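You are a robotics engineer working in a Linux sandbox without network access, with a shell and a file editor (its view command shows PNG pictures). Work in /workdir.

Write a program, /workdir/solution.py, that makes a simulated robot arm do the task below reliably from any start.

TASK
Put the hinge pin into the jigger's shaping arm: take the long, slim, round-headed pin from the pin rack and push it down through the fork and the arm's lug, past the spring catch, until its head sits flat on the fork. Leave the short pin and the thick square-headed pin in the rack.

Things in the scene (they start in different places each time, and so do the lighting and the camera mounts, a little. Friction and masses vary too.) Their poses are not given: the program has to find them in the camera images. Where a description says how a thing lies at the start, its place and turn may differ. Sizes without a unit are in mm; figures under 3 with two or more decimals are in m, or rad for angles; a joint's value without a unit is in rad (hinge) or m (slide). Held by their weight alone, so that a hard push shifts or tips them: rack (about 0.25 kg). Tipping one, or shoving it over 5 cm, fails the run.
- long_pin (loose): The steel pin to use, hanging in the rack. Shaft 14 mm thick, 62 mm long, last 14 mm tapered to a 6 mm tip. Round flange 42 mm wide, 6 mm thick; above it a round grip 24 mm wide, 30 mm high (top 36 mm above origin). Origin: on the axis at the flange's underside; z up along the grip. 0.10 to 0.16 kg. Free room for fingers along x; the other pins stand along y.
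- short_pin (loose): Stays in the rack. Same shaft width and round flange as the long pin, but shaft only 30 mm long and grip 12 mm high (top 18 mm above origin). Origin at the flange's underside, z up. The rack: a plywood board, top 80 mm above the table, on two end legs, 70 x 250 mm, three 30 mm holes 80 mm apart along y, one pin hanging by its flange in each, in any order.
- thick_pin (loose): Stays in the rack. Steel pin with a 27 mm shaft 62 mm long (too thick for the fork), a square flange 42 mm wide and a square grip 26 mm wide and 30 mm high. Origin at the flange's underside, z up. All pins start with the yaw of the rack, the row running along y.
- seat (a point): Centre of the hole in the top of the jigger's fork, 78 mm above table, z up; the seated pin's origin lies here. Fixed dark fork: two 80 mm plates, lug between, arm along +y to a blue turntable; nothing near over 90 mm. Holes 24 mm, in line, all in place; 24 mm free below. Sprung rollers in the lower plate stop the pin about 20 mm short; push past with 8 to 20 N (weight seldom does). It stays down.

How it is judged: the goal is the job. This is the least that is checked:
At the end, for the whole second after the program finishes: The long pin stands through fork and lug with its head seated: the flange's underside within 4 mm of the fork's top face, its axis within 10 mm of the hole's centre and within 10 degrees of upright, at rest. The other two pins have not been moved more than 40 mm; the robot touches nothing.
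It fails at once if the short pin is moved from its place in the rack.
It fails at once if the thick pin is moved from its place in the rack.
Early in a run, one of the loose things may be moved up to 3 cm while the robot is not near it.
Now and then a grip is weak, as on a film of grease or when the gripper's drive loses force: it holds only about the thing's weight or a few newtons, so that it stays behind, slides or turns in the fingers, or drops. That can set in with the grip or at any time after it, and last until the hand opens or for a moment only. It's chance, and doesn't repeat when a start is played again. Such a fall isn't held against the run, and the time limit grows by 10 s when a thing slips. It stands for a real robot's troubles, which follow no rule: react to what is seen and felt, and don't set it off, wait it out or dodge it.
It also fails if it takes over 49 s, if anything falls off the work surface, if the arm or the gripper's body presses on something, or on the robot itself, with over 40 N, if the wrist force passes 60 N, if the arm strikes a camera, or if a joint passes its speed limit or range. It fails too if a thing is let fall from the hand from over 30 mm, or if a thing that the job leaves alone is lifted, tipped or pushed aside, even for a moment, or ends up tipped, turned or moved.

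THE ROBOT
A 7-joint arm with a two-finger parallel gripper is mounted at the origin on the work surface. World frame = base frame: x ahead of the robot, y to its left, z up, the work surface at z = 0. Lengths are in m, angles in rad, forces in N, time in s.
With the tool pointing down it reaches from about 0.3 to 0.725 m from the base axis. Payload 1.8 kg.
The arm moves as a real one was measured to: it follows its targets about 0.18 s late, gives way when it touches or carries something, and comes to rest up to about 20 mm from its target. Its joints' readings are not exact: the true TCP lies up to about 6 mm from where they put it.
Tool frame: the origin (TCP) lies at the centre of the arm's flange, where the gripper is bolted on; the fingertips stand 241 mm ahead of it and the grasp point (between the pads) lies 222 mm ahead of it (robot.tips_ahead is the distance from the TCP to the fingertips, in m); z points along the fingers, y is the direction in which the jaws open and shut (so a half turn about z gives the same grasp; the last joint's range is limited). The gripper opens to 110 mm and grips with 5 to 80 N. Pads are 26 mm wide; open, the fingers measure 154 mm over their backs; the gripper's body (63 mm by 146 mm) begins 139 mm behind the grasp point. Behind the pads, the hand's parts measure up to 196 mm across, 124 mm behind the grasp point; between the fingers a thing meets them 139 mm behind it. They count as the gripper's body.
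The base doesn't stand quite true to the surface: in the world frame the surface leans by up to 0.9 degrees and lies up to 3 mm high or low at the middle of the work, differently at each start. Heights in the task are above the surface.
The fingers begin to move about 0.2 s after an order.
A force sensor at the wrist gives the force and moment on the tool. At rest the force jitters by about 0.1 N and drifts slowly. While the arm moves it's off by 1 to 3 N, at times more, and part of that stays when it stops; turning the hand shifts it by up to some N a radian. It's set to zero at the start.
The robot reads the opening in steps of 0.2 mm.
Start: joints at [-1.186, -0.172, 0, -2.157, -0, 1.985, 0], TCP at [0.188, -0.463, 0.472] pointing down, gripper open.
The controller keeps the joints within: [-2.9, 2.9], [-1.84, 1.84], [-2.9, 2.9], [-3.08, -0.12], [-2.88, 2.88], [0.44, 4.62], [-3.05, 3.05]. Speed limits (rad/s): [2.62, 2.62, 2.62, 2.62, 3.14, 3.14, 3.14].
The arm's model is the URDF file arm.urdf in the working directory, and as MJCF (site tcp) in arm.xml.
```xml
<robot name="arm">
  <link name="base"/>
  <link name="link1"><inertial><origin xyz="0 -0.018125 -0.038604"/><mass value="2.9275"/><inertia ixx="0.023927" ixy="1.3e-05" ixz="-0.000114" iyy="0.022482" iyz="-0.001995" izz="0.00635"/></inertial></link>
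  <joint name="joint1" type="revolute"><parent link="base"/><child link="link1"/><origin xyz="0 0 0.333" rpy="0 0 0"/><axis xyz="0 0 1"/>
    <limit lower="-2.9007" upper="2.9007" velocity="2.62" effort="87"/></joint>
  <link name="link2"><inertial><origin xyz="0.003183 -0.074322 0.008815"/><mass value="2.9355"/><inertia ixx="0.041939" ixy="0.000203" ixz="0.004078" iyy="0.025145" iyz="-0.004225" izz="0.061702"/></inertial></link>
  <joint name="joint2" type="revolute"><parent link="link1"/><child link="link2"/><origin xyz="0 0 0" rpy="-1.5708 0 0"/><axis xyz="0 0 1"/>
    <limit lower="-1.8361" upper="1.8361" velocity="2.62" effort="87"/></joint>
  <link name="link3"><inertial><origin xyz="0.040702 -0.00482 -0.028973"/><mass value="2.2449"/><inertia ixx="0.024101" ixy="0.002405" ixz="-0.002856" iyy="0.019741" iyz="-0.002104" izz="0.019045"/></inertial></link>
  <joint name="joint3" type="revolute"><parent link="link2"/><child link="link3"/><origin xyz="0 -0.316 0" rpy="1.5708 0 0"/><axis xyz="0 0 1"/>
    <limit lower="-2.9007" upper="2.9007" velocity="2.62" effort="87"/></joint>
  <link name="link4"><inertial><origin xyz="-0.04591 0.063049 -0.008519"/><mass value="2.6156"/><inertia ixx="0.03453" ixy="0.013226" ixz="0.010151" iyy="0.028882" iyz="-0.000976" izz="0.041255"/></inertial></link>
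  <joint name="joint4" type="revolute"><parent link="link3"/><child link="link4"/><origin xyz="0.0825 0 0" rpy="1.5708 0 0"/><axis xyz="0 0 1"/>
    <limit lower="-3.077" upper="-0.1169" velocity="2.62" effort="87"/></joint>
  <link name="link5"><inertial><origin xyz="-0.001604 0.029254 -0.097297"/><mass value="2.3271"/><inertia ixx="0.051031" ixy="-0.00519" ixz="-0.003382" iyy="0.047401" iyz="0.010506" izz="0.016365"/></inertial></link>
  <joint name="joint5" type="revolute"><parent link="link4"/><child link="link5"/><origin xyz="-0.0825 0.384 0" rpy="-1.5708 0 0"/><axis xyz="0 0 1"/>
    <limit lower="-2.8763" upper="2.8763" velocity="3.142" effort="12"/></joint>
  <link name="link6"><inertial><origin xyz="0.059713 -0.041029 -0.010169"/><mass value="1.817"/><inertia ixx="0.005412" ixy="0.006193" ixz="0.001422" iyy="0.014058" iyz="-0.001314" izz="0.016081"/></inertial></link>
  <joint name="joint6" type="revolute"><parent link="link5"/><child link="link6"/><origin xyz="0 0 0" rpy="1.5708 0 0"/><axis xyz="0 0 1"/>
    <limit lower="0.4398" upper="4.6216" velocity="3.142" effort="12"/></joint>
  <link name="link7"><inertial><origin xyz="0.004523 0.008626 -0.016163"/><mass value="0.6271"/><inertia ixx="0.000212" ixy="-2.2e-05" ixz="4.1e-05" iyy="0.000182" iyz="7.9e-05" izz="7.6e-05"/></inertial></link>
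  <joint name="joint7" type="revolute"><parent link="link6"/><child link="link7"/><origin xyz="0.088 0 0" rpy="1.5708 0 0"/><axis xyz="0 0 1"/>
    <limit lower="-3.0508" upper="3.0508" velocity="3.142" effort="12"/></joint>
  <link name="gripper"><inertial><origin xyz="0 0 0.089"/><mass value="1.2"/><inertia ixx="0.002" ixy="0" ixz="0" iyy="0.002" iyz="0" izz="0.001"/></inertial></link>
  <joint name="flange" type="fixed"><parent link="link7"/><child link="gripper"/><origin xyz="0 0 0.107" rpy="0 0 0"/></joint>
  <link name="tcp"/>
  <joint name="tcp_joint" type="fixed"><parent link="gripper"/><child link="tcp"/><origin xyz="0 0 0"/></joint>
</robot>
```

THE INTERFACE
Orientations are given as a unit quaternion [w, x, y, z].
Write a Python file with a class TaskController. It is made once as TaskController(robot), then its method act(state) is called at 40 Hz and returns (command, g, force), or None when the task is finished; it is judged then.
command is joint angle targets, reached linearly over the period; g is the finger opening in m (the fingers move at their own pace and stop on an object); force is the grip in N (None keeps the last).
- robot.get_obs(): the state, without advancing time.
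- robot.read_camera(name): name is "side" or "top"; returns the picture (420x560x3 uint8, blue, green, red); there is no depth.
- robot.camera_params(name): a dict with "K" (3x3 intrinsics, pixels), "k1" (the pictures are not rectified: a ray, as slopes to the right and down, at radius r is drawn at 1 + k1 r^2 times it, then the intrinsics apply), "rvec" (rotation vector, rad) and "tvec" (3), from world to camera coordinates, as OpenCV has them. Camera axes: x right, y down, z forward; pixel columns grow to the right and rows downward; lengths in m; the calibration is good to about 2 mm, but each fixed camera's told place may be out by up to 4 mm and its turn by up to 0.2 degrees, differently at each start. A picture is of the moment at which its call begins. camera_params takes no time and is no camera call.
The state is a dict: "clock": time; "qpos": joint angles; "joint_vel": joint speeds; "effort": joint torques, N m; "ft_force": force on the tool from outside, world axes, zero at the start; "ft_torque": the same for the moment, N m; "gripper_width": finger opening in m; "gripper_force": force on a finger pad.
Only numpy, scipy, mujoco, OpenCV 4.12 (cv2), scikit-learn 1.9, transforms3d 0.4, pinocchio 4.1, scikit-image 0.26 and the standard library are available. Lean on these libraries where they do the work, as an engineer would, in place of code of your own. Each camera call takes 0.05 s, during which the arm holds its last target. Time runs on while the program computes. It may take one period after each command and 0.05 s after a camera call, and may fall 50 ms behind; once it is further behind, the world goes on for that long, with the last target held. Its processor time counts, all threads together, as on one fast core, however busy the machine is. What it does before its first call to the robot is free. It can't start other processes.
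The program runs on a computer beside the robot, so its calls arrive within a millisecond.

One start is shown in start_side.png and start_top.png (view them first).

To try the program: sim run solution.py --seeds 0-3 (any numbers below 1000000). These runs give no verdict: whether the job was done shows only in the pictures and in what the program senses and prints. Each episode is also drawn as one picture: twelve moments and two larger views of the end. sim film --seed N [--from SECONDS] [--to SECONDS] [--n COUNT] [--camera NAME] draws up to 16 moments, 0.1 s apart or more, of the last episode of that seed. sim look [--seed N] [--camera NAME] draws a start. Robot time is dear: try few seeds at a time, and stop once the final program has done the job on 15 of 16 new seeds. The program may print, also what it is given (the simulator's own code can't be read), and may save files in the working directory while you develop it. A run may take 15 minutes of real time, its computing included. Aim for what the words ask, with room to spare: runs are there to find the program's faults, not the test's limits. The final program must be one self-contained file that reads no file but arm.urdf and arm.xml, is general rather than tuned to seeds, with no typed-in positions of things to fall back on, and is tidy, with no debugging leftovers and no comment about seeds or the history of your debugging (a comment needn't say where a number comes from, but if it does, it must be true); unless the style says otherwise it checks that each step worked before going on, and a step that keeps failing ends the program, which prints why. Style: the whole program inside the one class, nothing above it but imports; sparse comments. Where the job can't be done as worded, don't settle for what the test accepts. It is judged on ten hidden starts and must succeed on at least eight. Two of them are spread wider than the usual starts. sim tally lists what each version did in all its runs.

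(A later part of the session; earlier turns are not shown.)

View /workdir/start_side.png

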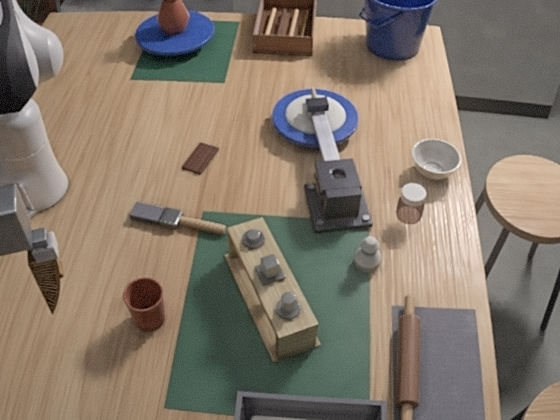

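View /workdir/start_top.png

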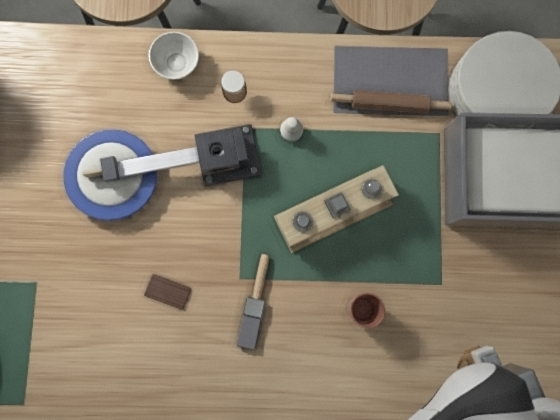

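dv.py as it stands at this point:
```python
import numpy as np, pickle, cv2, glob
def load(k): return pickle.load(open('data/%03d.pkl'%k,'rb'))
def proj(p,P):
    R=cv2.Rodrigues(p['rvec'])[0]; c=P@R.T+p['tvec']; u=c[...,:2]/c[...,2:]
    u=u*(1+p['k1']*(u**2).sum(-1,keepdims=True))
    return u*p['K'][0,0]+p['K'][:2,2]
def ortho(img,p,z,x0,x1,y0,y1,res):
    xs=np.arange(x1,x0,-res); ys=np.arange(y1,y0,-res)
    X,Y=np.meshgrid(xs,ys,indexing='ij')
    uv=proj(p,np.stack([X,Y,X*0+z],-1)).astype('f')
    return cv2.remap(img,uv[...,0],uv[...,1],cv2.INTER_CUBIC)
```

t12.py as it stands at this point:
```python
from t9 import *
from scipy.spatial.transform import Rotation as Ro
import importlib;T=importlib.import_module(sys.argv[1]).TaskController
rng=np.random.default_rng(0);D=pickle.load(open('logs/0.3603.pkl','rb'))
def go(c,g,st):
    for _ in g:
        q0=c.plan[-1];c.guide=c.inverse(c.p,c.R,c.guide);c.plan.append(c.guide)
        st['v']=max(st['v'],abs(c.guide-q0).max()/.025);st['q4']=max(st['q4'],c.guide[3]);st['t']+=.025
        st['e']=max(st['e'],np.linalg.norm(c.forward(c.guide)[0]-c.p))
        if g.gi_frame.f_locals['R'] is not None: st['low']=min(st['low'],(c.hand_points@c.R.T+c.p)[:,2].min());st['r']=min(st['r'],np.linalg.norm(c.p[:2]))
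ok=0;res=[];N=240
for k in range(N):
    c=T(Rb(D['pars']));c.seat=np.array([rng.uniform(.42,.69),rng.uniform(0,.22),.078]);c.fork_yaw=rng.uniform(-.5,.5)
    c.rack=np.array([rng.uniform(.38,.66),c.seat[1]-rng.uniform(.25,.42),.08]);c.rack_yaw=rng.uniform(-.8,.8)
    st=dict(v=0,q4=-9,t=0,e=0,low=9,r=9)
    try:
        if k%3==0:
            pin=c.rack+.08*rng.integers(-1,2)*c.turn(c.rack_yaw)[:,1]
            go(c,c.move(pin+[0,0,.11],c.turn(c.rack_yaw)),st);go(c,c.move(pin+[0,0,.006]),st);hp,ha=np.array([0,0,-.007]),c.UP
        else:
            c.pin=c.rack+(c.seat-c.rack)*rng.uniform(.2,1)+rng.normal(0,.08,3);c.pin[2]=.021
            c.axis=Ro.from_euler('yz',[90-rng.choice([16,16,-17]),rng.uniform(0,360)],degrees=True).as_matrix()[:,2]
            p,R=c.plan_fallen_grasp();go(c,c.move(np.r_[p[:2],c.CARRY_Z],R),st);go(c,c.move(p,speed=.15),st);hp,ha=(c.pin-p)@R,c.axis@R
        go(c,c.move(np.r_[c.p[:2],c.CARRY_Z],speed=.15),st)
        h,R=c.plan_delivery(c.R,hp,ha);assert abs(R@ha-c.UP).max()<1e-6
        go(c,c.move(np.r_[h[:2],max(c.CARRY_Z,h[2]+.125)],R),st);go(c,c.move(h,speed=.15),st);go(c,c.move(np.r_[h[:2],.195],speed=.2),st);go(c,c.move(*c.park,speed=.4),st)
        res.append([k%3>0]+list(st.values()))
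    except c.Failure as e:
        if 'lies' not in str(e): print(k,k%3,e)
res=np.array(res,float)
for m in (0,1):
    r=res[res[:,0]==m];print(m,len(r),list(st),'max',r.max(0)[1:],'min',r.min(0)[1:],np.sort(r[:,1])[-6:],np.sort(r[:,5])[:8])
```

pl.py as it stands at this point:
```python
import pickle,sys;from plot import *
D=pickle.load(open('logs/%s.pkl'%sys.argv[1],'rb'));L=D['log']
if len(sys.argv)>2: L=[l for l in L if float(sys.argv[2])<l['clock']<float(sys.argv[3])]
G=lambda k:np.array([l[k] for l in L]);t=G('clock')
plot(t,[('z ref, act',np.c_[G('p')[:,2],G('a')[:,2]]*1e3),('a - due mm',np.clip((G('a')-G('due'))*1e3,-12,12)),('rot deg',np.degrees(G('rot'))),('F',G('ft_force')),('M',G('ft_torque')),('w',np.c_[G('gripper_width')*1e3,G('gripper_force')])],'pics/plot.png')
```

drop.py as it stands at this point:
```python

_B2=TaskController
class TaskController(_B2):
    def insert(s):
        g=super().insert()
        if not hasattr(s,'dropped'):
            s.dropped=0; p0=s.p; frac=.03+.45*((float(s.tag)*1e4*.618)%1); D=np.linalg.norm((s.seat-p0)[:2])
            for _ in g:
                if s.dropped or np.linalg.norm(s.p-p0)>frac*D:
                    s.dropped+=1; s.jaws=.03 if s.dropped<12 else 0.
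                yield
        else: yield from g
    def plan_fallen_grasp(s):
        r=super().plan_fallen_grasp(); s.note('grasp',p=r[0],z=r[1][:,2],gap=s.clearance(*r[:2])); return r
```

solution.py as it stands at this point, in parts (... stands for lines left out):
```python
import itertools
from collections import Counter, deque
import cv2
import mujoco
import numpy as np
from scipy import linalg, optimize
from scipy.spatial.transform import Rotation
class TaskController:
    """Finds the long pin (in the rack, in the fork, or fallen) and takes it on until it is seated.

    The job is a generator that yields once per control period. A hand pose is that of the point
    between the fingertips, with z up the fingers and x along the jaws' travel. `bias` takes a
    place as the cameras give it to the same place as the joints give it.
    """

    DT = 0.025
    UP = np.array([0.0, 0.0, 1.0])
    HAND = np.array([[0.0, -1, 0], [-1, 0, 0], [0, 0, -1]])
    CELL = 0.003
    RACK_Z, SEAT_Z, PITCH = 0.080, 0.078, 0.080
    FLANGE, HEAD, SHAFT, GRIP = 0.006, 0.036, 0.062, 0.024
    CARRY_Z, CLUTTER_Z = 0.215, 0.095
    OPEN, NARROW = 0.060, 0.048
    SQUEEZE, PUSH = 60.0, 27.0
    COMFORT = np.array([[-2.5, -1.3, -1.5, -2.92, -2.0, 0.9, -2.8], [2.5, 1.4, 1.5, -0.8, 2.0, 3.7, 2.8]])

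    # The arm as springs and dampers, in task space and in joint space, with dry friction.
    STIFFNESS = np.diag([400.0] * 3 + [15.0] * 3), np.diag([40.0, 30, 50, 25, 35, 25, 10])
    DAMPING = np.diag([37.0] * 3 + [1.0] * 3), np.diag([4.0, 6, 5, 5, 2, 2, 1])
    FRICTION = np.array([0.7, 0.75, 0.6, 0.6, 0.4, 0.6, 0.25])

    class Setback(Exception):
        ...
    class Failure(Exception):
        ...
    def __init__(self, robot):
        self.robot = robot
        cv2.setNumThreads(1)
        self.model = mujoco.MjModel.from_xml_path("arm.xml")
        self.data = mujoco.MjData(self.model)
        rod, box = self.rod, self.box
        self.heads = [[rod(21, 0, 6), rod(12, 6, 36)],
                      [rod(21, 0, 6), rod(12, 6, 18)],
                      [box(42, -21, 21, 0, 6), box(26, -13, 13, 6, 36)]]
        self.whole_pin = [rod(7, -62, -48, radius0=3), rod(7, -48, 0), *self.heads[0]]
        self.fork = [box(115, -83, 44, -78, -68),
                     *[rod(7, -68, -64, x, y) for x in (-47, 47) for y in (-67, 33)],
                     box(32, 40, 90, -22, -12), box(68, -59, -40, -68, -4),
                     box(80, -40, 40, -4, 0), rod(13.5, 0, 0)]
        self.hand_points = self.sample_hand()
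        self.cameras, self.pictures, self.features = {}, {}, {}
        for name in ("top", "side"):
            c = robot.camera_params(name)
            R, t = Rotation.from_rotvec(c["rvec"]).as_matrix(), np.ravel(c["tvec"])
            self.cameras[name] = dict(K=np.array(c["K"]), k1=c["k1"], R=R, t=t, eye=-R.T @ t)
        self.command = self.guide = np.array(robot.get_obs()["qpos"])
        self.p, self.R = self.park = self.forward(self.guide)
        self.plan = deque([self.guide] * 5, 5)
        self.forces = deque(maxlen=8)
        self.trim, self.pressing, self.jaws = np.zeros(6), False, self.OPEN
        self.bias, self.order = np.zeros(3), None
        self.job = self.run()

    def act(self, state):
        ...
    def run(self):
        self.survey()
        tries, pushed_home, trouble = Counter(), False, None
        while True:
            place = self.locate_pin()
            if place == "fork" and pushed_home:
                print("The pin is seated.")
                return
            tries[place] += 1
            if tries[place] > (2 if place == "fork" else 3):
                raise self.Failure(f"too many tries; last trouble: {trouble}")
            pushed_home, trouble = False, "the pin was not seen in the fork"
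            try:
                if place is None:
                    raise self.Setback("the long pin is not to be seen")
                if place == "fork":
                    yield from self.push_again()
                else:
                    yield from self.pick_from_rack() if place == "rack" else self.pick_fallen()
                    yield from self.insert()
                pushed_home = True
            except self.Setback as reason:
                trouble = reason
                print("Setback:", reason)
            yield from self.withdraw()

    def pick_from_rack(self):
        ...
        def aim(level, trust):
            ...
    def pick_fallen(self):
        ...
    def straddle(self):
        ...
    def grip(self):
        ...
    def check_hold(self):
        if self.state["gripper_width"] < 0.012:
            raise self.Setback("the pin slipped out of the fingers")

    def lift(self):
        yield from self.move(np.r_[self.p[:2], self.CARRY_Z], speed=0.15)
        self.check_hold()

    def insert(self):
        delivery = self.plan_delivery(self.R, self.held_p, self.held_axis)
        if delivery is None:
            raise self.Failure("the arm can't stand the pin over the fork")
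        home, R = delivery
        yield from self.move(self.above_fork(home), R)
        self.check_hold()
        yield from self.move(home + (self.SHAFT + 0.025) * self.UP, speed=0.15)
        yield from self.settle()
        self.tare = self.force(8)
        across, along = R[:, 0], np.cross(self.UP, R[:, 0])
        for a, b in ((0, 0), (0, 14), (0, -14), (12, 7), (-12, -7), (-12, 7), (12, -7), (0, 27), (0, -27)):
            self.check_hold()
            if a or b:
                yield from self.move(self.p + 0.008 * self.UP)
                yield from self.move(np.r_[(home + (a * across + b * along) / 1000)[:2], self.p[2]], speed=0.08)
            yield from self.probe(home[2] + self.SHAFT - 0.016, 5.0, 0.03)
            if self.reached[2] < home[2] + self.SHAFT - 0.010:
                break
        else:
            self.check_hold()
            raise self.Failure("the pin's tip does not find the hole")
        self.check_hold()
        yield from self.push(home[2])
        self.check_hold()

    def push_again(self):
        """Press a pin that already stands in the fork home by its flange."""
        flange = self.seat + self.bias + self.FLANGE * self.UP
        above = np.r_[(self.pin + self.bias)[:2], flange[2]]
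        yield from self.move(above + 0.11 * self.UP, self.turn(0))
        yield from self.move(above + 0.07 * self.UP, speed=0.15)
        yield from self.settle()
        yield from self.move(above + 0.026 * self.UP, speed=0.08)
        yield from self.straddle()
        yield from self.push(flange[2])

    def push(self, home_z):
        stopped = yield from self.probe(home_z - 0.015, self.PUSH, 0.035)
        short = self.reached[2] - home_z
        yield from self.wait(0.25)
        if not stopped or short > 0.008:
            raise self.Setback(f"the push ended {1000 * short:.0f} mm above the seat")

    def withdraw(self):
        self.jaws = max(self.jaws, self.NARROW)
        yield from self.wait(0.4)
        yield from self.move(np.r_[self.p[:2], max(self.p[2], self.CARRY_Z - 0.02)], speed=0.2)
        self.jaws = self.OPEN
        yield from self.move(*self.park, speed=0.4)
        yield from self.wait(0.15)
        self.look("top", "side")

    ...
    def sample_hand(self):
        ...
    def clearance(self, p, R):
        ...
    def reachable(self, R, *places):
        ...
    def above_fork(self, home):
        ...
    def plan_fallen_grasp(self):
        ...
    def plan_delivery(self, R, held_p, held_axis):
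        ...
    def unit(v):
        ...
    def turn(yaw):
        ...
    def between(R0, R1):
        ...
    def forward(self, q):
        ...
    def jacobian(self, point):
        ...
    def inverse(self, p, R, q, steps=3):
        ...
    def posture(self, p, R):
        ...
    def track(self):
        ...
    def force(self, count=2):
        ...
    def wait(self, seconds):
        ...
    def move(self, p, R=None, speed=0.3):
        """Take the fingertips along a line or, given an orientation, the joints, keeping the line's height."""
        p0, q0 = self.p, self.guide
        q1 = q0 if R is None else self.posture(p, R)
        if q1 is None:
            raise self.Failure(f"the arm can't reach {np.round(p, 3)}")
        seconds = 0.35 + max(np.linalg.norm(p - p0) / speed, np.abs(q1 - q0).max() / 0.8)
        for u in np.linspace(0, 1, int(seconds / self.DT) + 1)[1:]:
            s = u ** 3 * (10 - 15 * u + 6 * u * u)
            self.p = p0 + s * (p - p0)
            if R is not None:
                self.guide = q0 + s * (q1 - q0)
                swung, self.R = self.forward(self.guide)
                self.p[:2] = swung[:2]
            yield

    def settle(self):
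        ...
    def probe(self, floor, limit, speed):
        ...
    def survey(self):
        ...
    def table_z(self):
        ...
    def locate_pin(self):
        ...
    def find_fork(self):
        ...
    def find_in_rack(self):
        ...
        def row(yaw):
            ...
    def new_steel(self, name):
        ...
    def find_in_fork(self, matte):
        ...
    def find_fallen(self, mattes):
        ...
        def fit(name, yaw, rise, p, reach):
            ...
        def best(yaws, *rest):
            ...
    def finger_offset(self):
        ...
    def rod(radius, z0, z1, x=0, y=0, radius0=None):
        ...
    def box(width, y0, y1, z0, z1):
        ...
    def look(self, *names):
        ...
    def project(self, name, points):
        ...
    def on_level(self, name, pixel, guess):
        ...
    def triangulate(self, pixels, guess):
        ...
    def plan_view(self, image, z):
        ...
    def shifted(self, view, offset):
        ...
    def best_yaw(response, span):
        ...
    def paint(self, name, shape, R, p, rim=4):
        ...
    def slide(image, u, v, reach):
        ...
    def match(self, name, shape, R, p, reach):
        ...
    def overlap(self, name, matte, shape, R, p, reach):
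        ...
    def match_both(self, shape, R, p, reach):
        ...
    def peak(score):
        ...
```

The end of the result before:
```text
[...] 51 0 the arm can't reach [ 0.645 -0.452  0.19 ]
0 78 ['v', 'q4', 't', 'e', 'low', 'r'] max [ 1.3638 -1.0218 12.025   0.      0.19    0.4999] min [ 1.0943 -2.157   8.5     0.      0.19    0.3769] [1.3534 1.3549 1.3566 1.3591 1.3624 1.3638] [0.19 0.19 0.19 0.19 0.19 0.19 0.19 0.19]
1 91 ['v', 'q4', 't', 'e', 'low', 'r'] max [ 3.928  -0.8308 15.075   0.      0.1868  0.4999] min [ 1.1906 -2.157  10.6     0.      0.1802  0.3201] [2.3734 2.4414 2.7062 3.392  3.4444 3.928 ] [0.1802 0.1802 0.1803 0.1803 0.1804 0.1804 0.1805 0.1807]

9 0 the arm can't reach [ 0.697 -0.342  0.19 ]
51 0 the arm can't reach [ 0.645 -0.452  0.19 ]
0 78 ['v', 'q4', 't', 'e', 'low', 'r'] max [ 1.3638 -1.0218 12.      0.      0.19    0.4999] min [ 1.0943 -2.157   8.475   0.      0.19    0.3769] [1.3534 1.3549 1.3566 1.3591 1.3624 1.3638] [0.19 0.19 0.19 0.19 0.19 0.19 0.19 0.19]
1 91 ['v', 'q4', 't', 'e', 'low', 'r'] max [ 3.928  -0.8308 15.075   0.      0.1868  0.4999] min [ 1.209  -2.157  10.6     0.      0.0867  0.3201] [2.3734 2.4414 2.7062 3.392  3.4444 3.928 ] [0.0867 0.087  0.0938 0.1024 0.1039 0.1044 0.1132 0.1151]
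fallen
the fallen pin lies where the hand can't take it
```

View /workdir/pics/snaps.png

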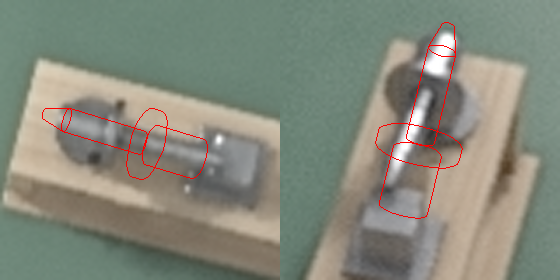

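```bash
cd /workdir; rm try.py; sed -e "s/^        st\['v'\]=max/        if abs(c.guide-q0).max()\/.025>max(1.8,st['v']): print(k,g.gi_frame.f_locals['R'] is None,round(g.gi_frame.f_locals['u'],2),c.p,c.guide.round(2),((c.guide-q0)*40).round(1))\n&/" t12.py > t13.py; OMP_NUM_THREADS=1 python3 t13.py solution | head -50
```

```text
1 True 0.53 [ 0.4901 -0.1381  0.1064] [ 0.16 -0.27 -0.5  -2.75  1.09  2.9  -1.65] [ 0.9  0.7 -0.8  0.2  1.9  0.2 -1.7]
1 True 0.55 [ 0.4901 -0.1381  0.1009] [ 0.18 -0.25 -0.52 -2.75  1.14  2.9  -1.69] [ 0.9  0.7 -0.7  0.3  1.9  0.1 -1.8]
1 True 0.56 [ 0.4901 -0.1381  0.0955] [ 0.2  -0.23 -0.53 -2.74  1.19  2.9  -1.74] [ 0.8  0.7 -0.6  0.3  2.   0.  -1.8]
1 True 0.58 [ 0.4901 -0.1381  0.0901] [ 0.21 -0.21 -0.55 -2.73  1.24  2.9  -1.78] [ 0.7  0.7 -0.6  0.3  2.  -0.  -1.8]
1 True 0.42 [ 0.4901 -0.1381  0.0901] [ 0.22 -0.21 -0.56 -2.73  1.24  2.9  -1.78] [-0.5 -0.8  0.4 -0.3 -2.   0.1  1.8]
1 True 0.44 [ 0.4901 -0.1381  0.0955] [ 0.21 -0.23 -0.54 -2.74  1.19  2.91 -1.73] [-0.6 -0.8  0.5 -0.3 -2.   0.1  1.9]
1 True 0.45 [ 0.4901 -0.1381  0.1009] [ 0.19 -0.25 -0.53 -2.75  1.14  2.91 -1.69] [-0.7 -0.7  0.6 -0.3 -2.  -0.   1.9]
9 0 the arm can't reach [ 0.697 -0.342  0.19 ]
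19 True 0.49 [0.5338 0.2005 0.1632] [-0.2  -0.27  0.53 -2.68 -0.96  3.07  1.26] [-1.7  0.4  1.4  0.2 -1.8  0.4  1.7]
19 True 0.51 [0.5338 0.2005 0.1582] [-0.25 -0.26  0.57 -2.68 -1.01  3.08  1.3 ] [-1.8  0.4  1.5  0.2 -2.   0.4  1.9]
19 True 0.53 [0.5338 0.2005 0.1532] [-0.3  -0.25  0.61 -2.67 -1.07  3.09  1.36] [-1.9  0.4  1.6  0.3 -2.2  0.4  2.1]
19 True 0.55 [0.5338 0.2005 0.1483] [-0.34 -0.24  0.65 -2.66 -1.13  3.09  1.41] [-1.9  0.4  1.6  0.4 -2.4  0.3  2.3]
19 True 0.57 [0.5338 0.2005 0.1435] [-0.39 -0.23  0.69 -2.65 -1.19  3.1   1.47] [-1.8  0.4  1.6  0.4 -2.6  0.2  2.4]
19 True 0.6 [0.5338 0.2005 0.1388] [-0.43 -0.22  0.73 -2.64 -1.26  3.1   1.54] [-1.7  0.5  1.5  0.5 -2.7  0.1  2.5]
19 True 0.62 [0.5338 0.2005 0.1342] [-0.46 -0.21  0.76 -2.62 -1.33  3.1   1.6 ] [-1.4  0.5  1.3  0.5 -2.7 -0.   2.6]
19 True 0.39 [0.5338 0.2005 0.1279] [-0.51 -0.19  0.8  -2.61 -1.42  3.1   1.69] [ 0.5 -0.8 -0.5 -0.5  2.9  0.5 -2.6]
19 True 0.42 [0.5338 0.2005 0.133 ] [-0.49 -0.21  0.78 -2.62 -1.34  3.1   1.62] [ 0.9 -0.8 -0.9 -0.6  3.2  0.3 -3. ]
19 True 0.45 [0.5338 0.2005 0.1384] [-0.45 -0.22  0.75 -2.64 -1.25  3.11  1.54] [ 1.4 -0.7 -1.3 -0.6  3.4  0.1 -3.2]
35 True 0.63 [ 0.3582 -0.2705  0.0732] [-0.18 -0.36 -0.54 -2.93  0.73  3.01  0.2 ] [ 1.8  0.5 -1.5  0.1  1.3  0.7 -1.3]
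35 True 0.65 [ 0.3582 -0.2705  0.0685] [-0.14 -0.35 -0.58 -2.93  0.77  3.03  0.16] [ 1.9  0.5 -1.7  0.1  1.4  0.7 -1.3]
35 True 0.66 [ 0.3582 -0.2705  0.0639] [-0.08 -0.34 -0.62 -2.93  0.81  3.04  0.13] [ 2.1  0.4 -1.8  0.2  1.4  0.7 -1.4]
35 True 0.68 [ 0.3582 -0.2705  0.0596] [-0.03 -0.33 -0.67 -2.92  0.84  3.06  0.09] [ 2.2  0.4 -1.9  0.2  1.5  0.6 -1.4]
35 True 0.69 [ 0.3582 -0.2705  0.0554] [ 0.03 -0.32 -0.72 -2.92  0.88  3.07  0.06] [ 2.3  0.3 -2.   0.2  1.5  0.6 -1.4]
35 True 0.71 [ 0.3582 -0.2705  0.0515] [ 0.08 -0.32 -0.77 -2.91  0.91  3.09  0.02] [ 2.3  0.2 -2.1  0.2  1.4  0.6 -1.4]
35 True 0.72 [ 0.3582 -0.2705  0.0478] [ 0.14 -0.32 -0.83 -2.9   0.95  3.1  -0.01] [ 2.4  0.2 -2.1  0.2  1.4  0.6 -1.4]
35 True 0.28 [ 0.3582 -0.2705  0.0478] [ 0.14 -0.31 -0.82 -2.9   0.96  3.1  -0.02] [-2.4 -0.1  2.2 -0.2 -1.2 -0.6  1.3]
35 True 0.29 [ 0.3582 -0.2705  0.0515] [ 0.08 -0.32 -0.76 -2.91  0.93  3.09  0.01] [-2.4 -0.2  2.2 -0.2 -1.4 -0.6  1.4]
38 True 0.65 [ 0.4523 -0.2236  0.0672] [-0.82 -0.14  0.31 -2.79 -0.57  3.08  0.75] [-1.6  0.6  1.2  0.2 -2.   0.5  1.7]
38 True 0.66 [ 0.4523 -0.2236  0.0626] [-0.86 -0.13  0.35 -2.79 -0.63  3.09  0.8 ] [-1.7  0.6  1.3  0.2 -2.3  0.5  1.9]
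38 True 0.68 [ 0.4523 -0.2236  0.0582] [-0.91 -0.11  0.38 -2.78 -0.69  3.1   0.85] [-1.8  0.6  1.3  0.3 -2.7  0.4  2.2]
38 True 0.69 [ 0.4523 -0.2236  0.054 ] [-0.95 -0.09  0.41 -2.77 -0.77  3.11  0.91] [-1.8  0.6  1.3  0.4 -3.   0.3  2.5]
38 True 0.71 [ 0.4523 -0.2236  0.0501] [-0.99 -0.08  0.44 -2.76 -0.85  3.11  0.98] [-1.6  0.7  1.1  0.5 -3.2  0.2  2.7]
38 True 0.72 [ 0.4523 -0.2236  0.0464] [-1.03 -0.06  0.46 -2.74 -0.93  3.11  1.05] [-1.3  0.7  0.8  0.5 -3.3  0.1  2.8]
38 True 0.29 [ 0.4523 -0.2236  0.0501] [-1.01 -0.08  0.46 -2.76 -0.84  3.11  0.97] [ 1.1 -0.7 -0.6 -0.5  3.4 -0.  -2.9]
49 True 0.56 [ 0.4569 -0.1181  0.0955] [ 0.3  -0.4  -0.65 -2.88  0.97  2.99 -1.6 ] [ 1.9  0.4 -1.7  0.2  1.7  0.6 -1.7]
49 True 0.58 [ 0.4569 -0.1181  0.0901] [ 0.35 -0.39 -0.69 -2.88  1.02  3.01 -1.64] [ 2.   0.4 -1.8  0.3  1.8  0.6 -1.8]
49 True 0.59 [ 0.4569 -0.1181  0.0849] [ 0.4  -0.38 -0.74 -2.87  1.07  3.02 -1.69] [ 2.1  0.4 -1.9  0.3  1.9  0.6 -1.9]
49 True 0.61 [ 0.4569 -0.1181  0.0798] [ 0.46 -0.37 -0.79 -2.86  1.12  3.04 -1.74] [ 2.2  0.3 -2.   0.4  2.   0.5 -2. ]
49 True 0.62 [ 0.4569 -0.1181  0.0748] [ 0.51 -0.36 -0.84 -2.85  1.17  3.05 -1.79] [ 2.2  0.3 -2.   0.4  2.1  0.5 -2.1]
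49 True 0.64 [ 0.4569 -0.1181  0.0699] [ 0.57 -0.36 -0.89 -2.84  1.22  3.06 -1.85] [ 2.2  0.3 -2.1  0.4  2.2  0.4 -2.2]
49 True 0.65 [ 0.4569 -0.1181  0.0653] [ 0.63 -0.35 -0.94 -2.83  1.28  3.07 -1.91] [ 2.2  0.3 -2.   0.5  2.2  0.3 -2.3]
49 True 0.67 [ 0.4569 -0.1181  0.0608] [ 0.68 -0.34 -0.99 -2.81  1.34  3.07 -1.97] [ 2.1  0.3 -2.   0.5  2.3  0.2 -2.4]
49 True 0.68 [ 0.4569 -0.1181  0.0565] [ 0.72 -0.33 -1.04 -2.8   1.39  3.07 -2.02] [ 1.9  0.3 -1.8  0.5  2.3  0.1 -2.4]
49 True 0.32 [ 0.4569 -0.1181  0.0565] [ 0.74 -0.34 -1.05 -2.8   1.38  3.08 -2.02] [-1.6 -0.4  1.5 -0.6 -2.4  0.1  2.4]
49 True 0.33 [ 0.4569 -0.1181  0.0608] [ 0.69 -0.35 -1.01 -2.82  1.32  3.08 -1.96] [-1.9 -0.3  1.8 -0.5 -2.4 -0.1  2.4]
51 0 the arm can't reach [ 0.645 -0.452  0.19 ]
146 True 0.53 [0.4794 0.215  0.1532] [-0.15 -0.42  0.59 -2.84 -0.77  3.12  1.17] [-1.9  0.2  1.7  0.  -0.8  0.8  1. ]
146 True 0.55 [0.4794 0.215  0.1483] [-0.21 -0.42  0.64 -2.84 -0.79  3.14  1.19] [-2.   0.2  1.9  0.  -0.8  0.8  1. ]
146 True 0.57 [0.4794 0.215  0.1435] [-0.26 -0.42  0.69 -2.84 -0.81  3.16  1.22] [-2.1  0.1  2.   0.  -0.7  0.8  0.9]
146 True 0.6 [0.4794 0.215  0.1388] [-0.31 -0.42  0.74 -2.84 -0.83  3.18  1.24] [-2.2  0.   2.1  0.  -0.6  0.8  0.9]
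```

```bash
cd /workdir; python3 - <<'E'
s=open('solution.py').read()
def rep(a,b):
    global s
    assert a in s,a
    s=s.replace(a,b)
rep("2.0, 3.7, 2.8]","2.0, 2.8, 2.8]")
rep("q1 = q0 if R is None else self.posture(p, R)","q1 = self.inverse(p, self.R, q0, 6) if R is None else self.posture(p, R)")
rep('''        if not stopped or short > 0.008:
            raise self.Setback(f"the push ended {1000 * short:.0f} mm above the seat")
''','''        if not stopped or short > 0.005:
            raise self.Setback(f"the push ended {1000 * short:+.0f} mm from the seat's height")
        if self.state["gripper_width"] > self.GRIP + 0.01:
            raise self.Setback("the fingertips slid off the flange")
''')
rep('''            pushed_home, trouble = False, "the pin was''','''            if self.state["clock"] > self.deadline - 12.5:
                raise self.Failure(f"no time for another try; last trouble: {trouble}")
            pushed_home, trouble = False, "the pin was''')
rep('''            raise self.Setback("the pin slipped''','''            self.deadline = self.TIME_LIMIT + self.SLIP_ALLOWANCE
            raise self.Setback("the pin slipped''')
rep("self.bias, self.order = np.zeros(3), None","self.bias, self.order, self.deadline = np.zeros(3), None, self.TIME_LIMIT")
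rep("    DT = 0.025\n","    DT, TIME_LIMIT, SLIP_ALLOWANCE = 0.025, 49.0, 10.0\n")
open('solution.py','w').write(s)
E
OMP_NUM_THREADS=1 python3 t12.py solution
cat > fin.py <<'E'
import pickle,sys,cv2,numpy as np;from dv import proj
o=[]
for tag in sys.argv[1:]:
    D=pickle.load(open('logs/%s.pkl'%tag,'rb'));r=[]
    for n in ('top','side'):
        s=[x for x in D['snaps'] if x['name']==n][-1];c=proj(D['pars'][n],D['vars']['seat']+[0,0,.005])
        im=cv2.resize(cv2.getRectSubPix(s['pic'],(44,48),tuple(c)),None,fx=5,fy=5,interpolation=cv2.INTER_CUBIC);r.append((255*(im/255)**.8).astype('u1'))
    cv2.putText(r[0],tag,(3,14),0,.5,(0,0,255));o.append(np.hstack(r))
while len(o)%4: o.append(o[0]*0)
cv2.imwrite('pics/fin.png',np.vstack([np.hstack(o[i:i+4]) for i in range(0,len(o),4)]))
E
python3 fin.py 0.3820 0.3688 0.3680 0.3956 0.3476 0.3552 0.3924 0.3697 0.3499 0.3623 0.3637 0.3966
```

View /workdir/pics/fin.png

```text
9 0 the arm can't reach [ 0.697 -0.342  0.19 ]
51 0 the arm can't reach [ 0.645 -0.452  0.19 ]
0 78 ['v', 'q4', 't', 'e', 'low', 'r'] max [ 1.3638 -1.0218 12.025   0.      0.19    0.4999] min [ 1.0943 -2.157   8.5     0.      0.19    0.3769] [1.3534 1.3549 1.3566 1.3591 1.3624 1.3638] [0.19 0.19 0.19 0.19 0.19 0.19 0.19 0.19]
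1 89 ['v', 'q4', 't', 'e', 'low', 'r'] max [ 1.8121 -0.8308 15.075   0.      0.1868  0.4999] min [ 1.1906 -2.157  10.55    0.      0.18    0.3201] [1.4227 1.437  1.4532 1.4669 1.4719 1.8121] [0.18   0.1802 0.1802 0.1803 0.1803 0.1803 0.1803 0.1804]
```

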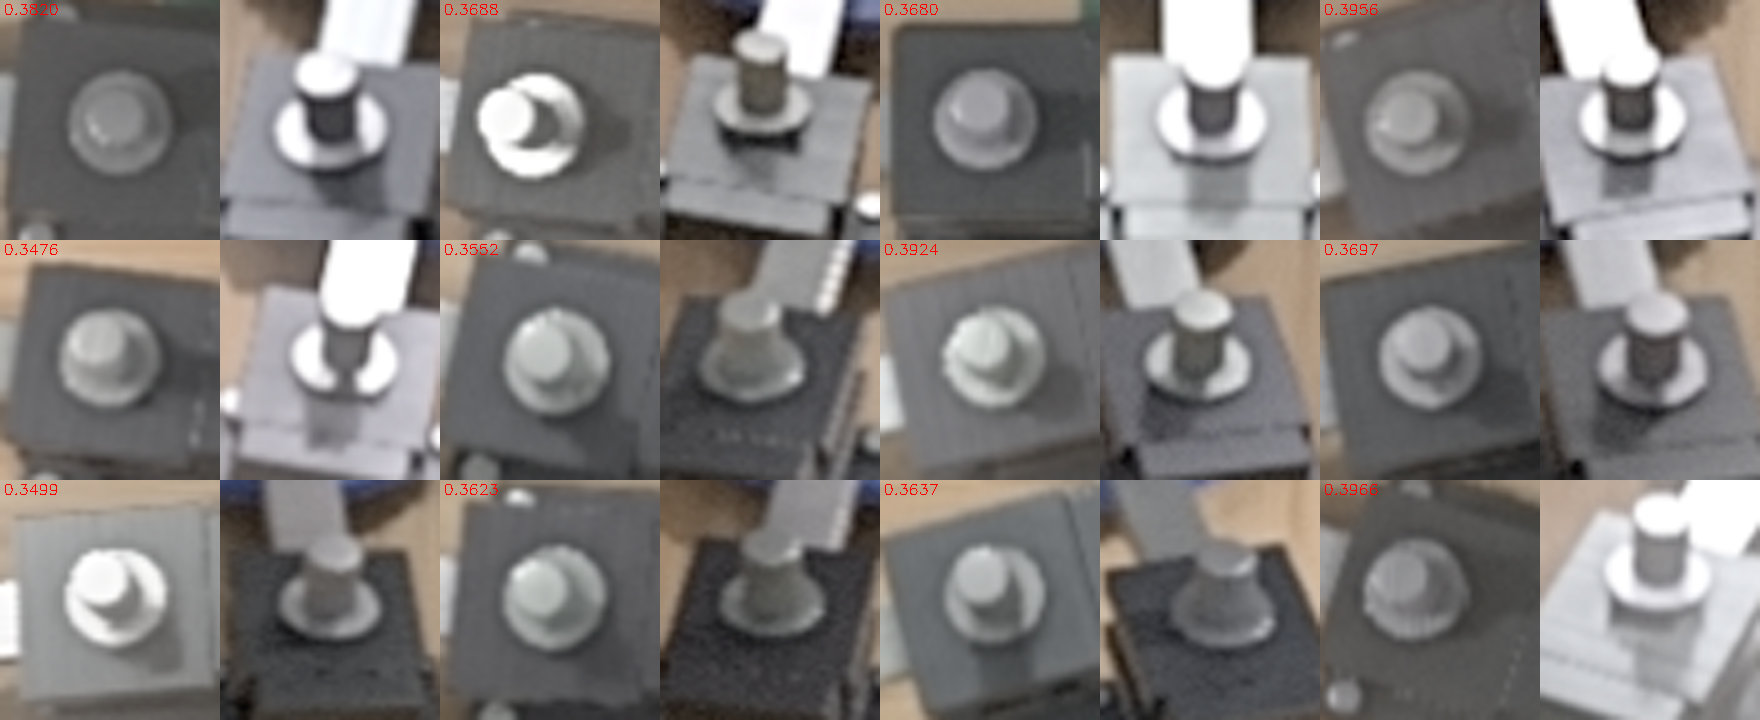

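```bash
cd /workdir; python3 - <<'E'
s=open('solution.py').read()
def rep(a,b):
    global s
    assert a in s,a
    s=s.replace(a,b)
def cut(a,b,new):
    global s
    i=s.index(a);j=s.index(b,i) if b else len(s);s=s[:i]+new+s[j:]
cut("                if place is None:","                pushed_home = True",'''                if place == "rack":
                    yield from self.pick_from_rack()
                    home_z = yield from self.start_in_hole()
                    yield from self.push(home_z)
                    self.check_hold()
                elif place == "fallen":
                    yield from self.pick_fallen()
                    home_z = yield from self.start_in_hole()
                    # A leaning hand would leave the head askew: let go, and finish upright.
                    yield from self.probe(home_z + 0.012, 7.0, 0.035)
                    yield from self.let_go()
                    yield from self.press_flange(self.seat)
                elif place == "fork":
                    yield from self.press_flange(self.pin)
                else:
                    raise self.Setback("the long pin is not to be seen")
''')
rep("    def insert(self):\n",'''    def start_in_hole(self):
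        """Carry the pin to the fork and feel its tip into the hole; return the hand's seated height."""
''')
rep('''        yield from self.push(home[2])
        self.check_hold()
''','''        return home[2]
''')
rep("def push_again(self):","def press_flange(self, pin):")
rep("(self.pin + self.bias)[:2], flange[2]]","(pin + self.bias)[:2], flange[2]]")
cut("    def withdraw","        self.jaws = self.OPEN\n        yield from self.move(*self.park",'''    def let_go(self):
        self.jaws = max(self.jaws, self.NARROW)
        yield from self.wait(0.4)
        yield from self.move(np.r_[self.p[:2], max(self.p[2], self.CARRY_Z - 0.02)], speed=0.2)
''')
rep('''        self.jaws = self.OPEN
        yield from self.move(*self.park''','''        self.jaws = self.OPEN

    def withdraw(self):
        yield from self.let_go()
        yield from self.move(*self.park''')
open('solution.py','w').write(s)
s=open('drop.py').read()
s=s.replace("def insert(s)","def start_in_hole(s)").replace("super().insert()","super().start_in_hole()").replace("else: yield from g","else: return (yield from g)")
open('drop.py','w').write(s)
E
cat solution.py harness.py drop.py > dev.py; for k in 19 22; do sim run dev.py --seeds $k | grep -v fingers; done;  sim run dev.py --seeds 23-24 | grep -v fingers
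cat > early.py <<'E'

_B2=TaskController
class TaskController(_B2):
    def start_in_hole(s):
        z=yield from super().start_in_hole()
        s.jaws=.03; yield from s.wait(.6); s.jaws=0.; yield from s.move(s.p+[0,0,.02]); yield from s.wait(.2)
        raise s.Setback('forced release in the hole')
E
sed -i 's/s.jaws=0.; yield from s.move(s.p+\[0,0,.02\]); yield from s.wait(.2)/pass/' early.py
cat solution.py harness.py early.py > dev2.py; sim run dev2.py --seeds 25 | grep -v fingers
```

```text
seed 19: ran (46.68 s, 0.9 s of it while the program computed)
  peaks (forces smoothed over 0.04 s; joint_speed as a share of its limit): {'wrist_N': 28.81, 'joint_speed': 0.5}
  printed:
    log 0.3688
      0.0 at rack pin=[ 434.5 -378.    70.9] seat=[604.8 172.8  78. ]
      5.8 probe hit=True above_floor=28.6 drift=[0.9 0.5]
      7.0 lift bias=[-1.4 -5.2  8.6] held=[-0.  -0.  -8.3] w=20.5
     14.5 at fallen pin=[ 562.2 -228.2   17.2] seat=[604.8 172.8  78. ] axis=[961.3   0.  275.6]
     14.5 grasp p=[ 585.  -233.4   25.5] z=[258.8   0.  965.9] gap=14.1
     19.1 probe hit=False above_floor=-0.8 drift=[-0.1  0.3]
     19.9 probe hit=False above_floor=-0.2 drift=[0.1 0.2]
     21.2 lift bias=[-1.4 -5.2  8.6] held=[-0.  23.6 -5.6] w=19.8
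     28.4 probe hit=True above_floor=12.2 drift=[ 0.5 -0.8]
     30.1 probe hit=False above_floor=-0.5 drift=[-0.5  0.1]
     31.7 probe hit=True above_floor=1.1 drift=[1.7 0. ]
     40.7 probe hit=True above_floor=9.6 drift=[ 0.  -2.7]
     45.0 at fork pin=[-1.4  4.2 10. ] seat=[604.8 172.8  78. ]
    The pin is seated.
seed 19 drawn, picture: /workdir/pics/film_39_19.png
1 run
seed 22: ran (44.52 s, 0.82 s of it while the program computed)
  peaks (forces smoothed over 0.04 s; joint_speed as a share of its limit): {'wrist_N': 28.25, 'joint_speed': 0.49}
  printed:
    log 0.3603
      0.0 at rack pin=[ 520.8 -127.9   81.7] seat=[569.1 123.6  77.9]
      6.2 probe hit=True above_floor=19.4 drift=[0.4 0.4]
      7.0 lift bias=[ 4.3 -1.9 -0.6] held=[-0.  -0.  -6.7] w=20.6
     12.3 at fallen pin=[ 752.6 -285.9   21.7] seat=[569.1 123.6  77.9] axis=[691.5 667.7 275.6]
     12.3 grasp p=[ 776.4 -271.4   21.4] z=[-166.3  185.2  968.5] gap=19.4
     17.5 probe hit=False above_floor=-1.3 drift=[-0.3 -0. ]
     18.3 probe hit=True above_floor=5.6 drift=[0.3 0.1]
     19.6 lift bias=[ 4.3 -1.9 -0.6] held=[ 0.  25.9 -7.2] w=19.6
     26.0 probe hit=False above_floor=-0.1 drift=[-0.2 -0.8]
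     27.0 probe hit=False above_floor=-0.6 drift=[-1.5  0.8]
     38.6 probe hit=True above_floor=14. drift=[-1.   2.8]
     42.9 at fork pin=[-1.3 -4.6 10. ] seat=[569.1 123.6  77.9]
    The pin is seated.
seed 22 drawn, picture: /workdir/pics/film_40_22.png
1 run
seed 23: ran (43.01 s, 0.88 s of it while the program computed)
  peaks (forces smoothed over 0.04 s; joint_speed as a share of its limit): {'wrist_N': 30.82, 'joint_speed': 0.41}
  printed:
    log 0.3633
      0.0 at rack pin=[ 553.9 -328.5   83.2] seat=[482.   11.6  80.4]
      5.7 probe hit=True above_floor=24.4 drift=[-0.2 -0.1]
      6.5 lift bias=[3.5 1.2 4.4] held=[-0.  -0.  -6.7] w=20.6
     12.3 at fallen pin=[585.7 -38.3  23.6] seat=[482.   11.6  80.4] axis=[ 509.4 -815.2  275.6]
     12.3 grasp p=[602.7 -58.7  28. ] z=[  -0.    0. 1000.] gap=17.9
     17.2 probe hit=False above_floor=-0.1 drift=[-0.2 -0. ]
     18.0 probe hit=False above_floor=-0.1 drift=[ 0.1 -0. ]
     19.3 lift bias=[3.5 1.2 4.4] held=[-0.  25.6  0.1] w=18.2
     19.4 WEAK f=24.7 z=28.
     25.7 probe hit=True above_floor=11.4 drift=[0.6 0.2]
     27.3 probe hit=False above_floor=-0.7 drift=[-2.4 -0.3]
     29.0 probe hit=False above_floor=-0.1 drift=[1.  0.5]
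     37.3 probe hit=True above_floor=6.5 drift=[ 0.3 -1.2]
     41.4 at fork pin=[-1.4  6.7 10. ] seat=[482.   11.6  80.4]
    The pin is seated.
seed 24: ran (45.04 s, 0.82 s of it while the program computed)
  peaks (forces smoothed over 0.04 s; joint_speed as a share of its limit): {'wrist_N': 28.14, 'joint_speed': 0.45}
  printed:
    log 0.3582
      0.0 at rack pin=[ 453.7 -256.6   66.6] seat=[589.2  95.3  72.6]
      5.0 probe hit=True above_floor=34. drift=[-0.1 -0.4]
      6.3 lift bias=[ 7.  -2.9 14. ] held=[-0.  -0.  -8.1] w=20.5
     12.4 at fallen pin=[ 735.4 -171.7   12.4] seat=[589.2  95.3  72.6] axis=[-198.8  935.4 -292.4]
     12.4 grasp p=[ 737.9 -153.9   12.5] z=[-119.3  561.   819.2] gap=4.7
     17.8 probe hit=False above_floor=-0.1 drift=[-1.4  0.9]
     18.5 probe hit=True above_floor=2.1 drift=[-1.8 -0.7]
     19.8 lift bias=[ 7.  -2.9 14. ] held=[-0.  22.7 -4.2] w=19.9
     26.6 probe hit=False above_floor=-0.2 drift=[-0.4 -0.4]
     27.9 probe hit=False above_floor=-0.3 drift=[-3.  -0.8]
     39.2 probe hit=True above_floor=11.2 drift=[-0.5 -0.5]
     43.4 at fork pin=[-2.   4.4 10. ] seat=[589.2  95.3  72.6]
    The pin is seated.
seed 23 drawn, picture: /workdir/pics/film_42_23.png
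seed 24 drawn, picture: /workdir/pics/film_42_24.png
2 run
seed 25: ran (30.77 s, 0.72 s of it while the program computed)
  peaks (forces smoothed over 0.04 s; joint_speed as a share of its limit): {'wrist_N': 28.41, 'joint_speed': 0.43}
  printed:
    log 0.3697
      0.0 at rack pin=[ 515.5 -266.3   82.4] seat=[542.8 175.6  79.1]
      6.1 probe hit=True above_floor=21.6 drift=[-0. -0.]
      6.9 lift bias=[ 7.3 -1.3  1.6] held=[-0.  -0.  -6.7] w=20.6
     12.2 probe hit=False above_floor=-0.5 drift=[1.2 1.6]
    Setback: forced release in the hole
     17.0 at fork pin=[-5.   4.4 10. ] seat=[542.8 175.6  79.1]
     24.8 probe hit=True above_floor=12. drift=[ 1.4 -2.1]
     29.1 at fork pin=[-0.8  4.9 10. ] seat=[542.8 175.6  79.1]
    The pin is seated.
seed 25 drawn, picture: /workdir/pics/film_43_25.png
1 run
```

```bash
cd /workdir; python3 fin.py 0.3688 0.3603 0.3633 0.3582 0.3697; python3 pl.py 0.3633 22 42
```

View /workdir/pics/fin.png

View /workdir/pics/film_42_24.png

View /workdir/pics/plot.png

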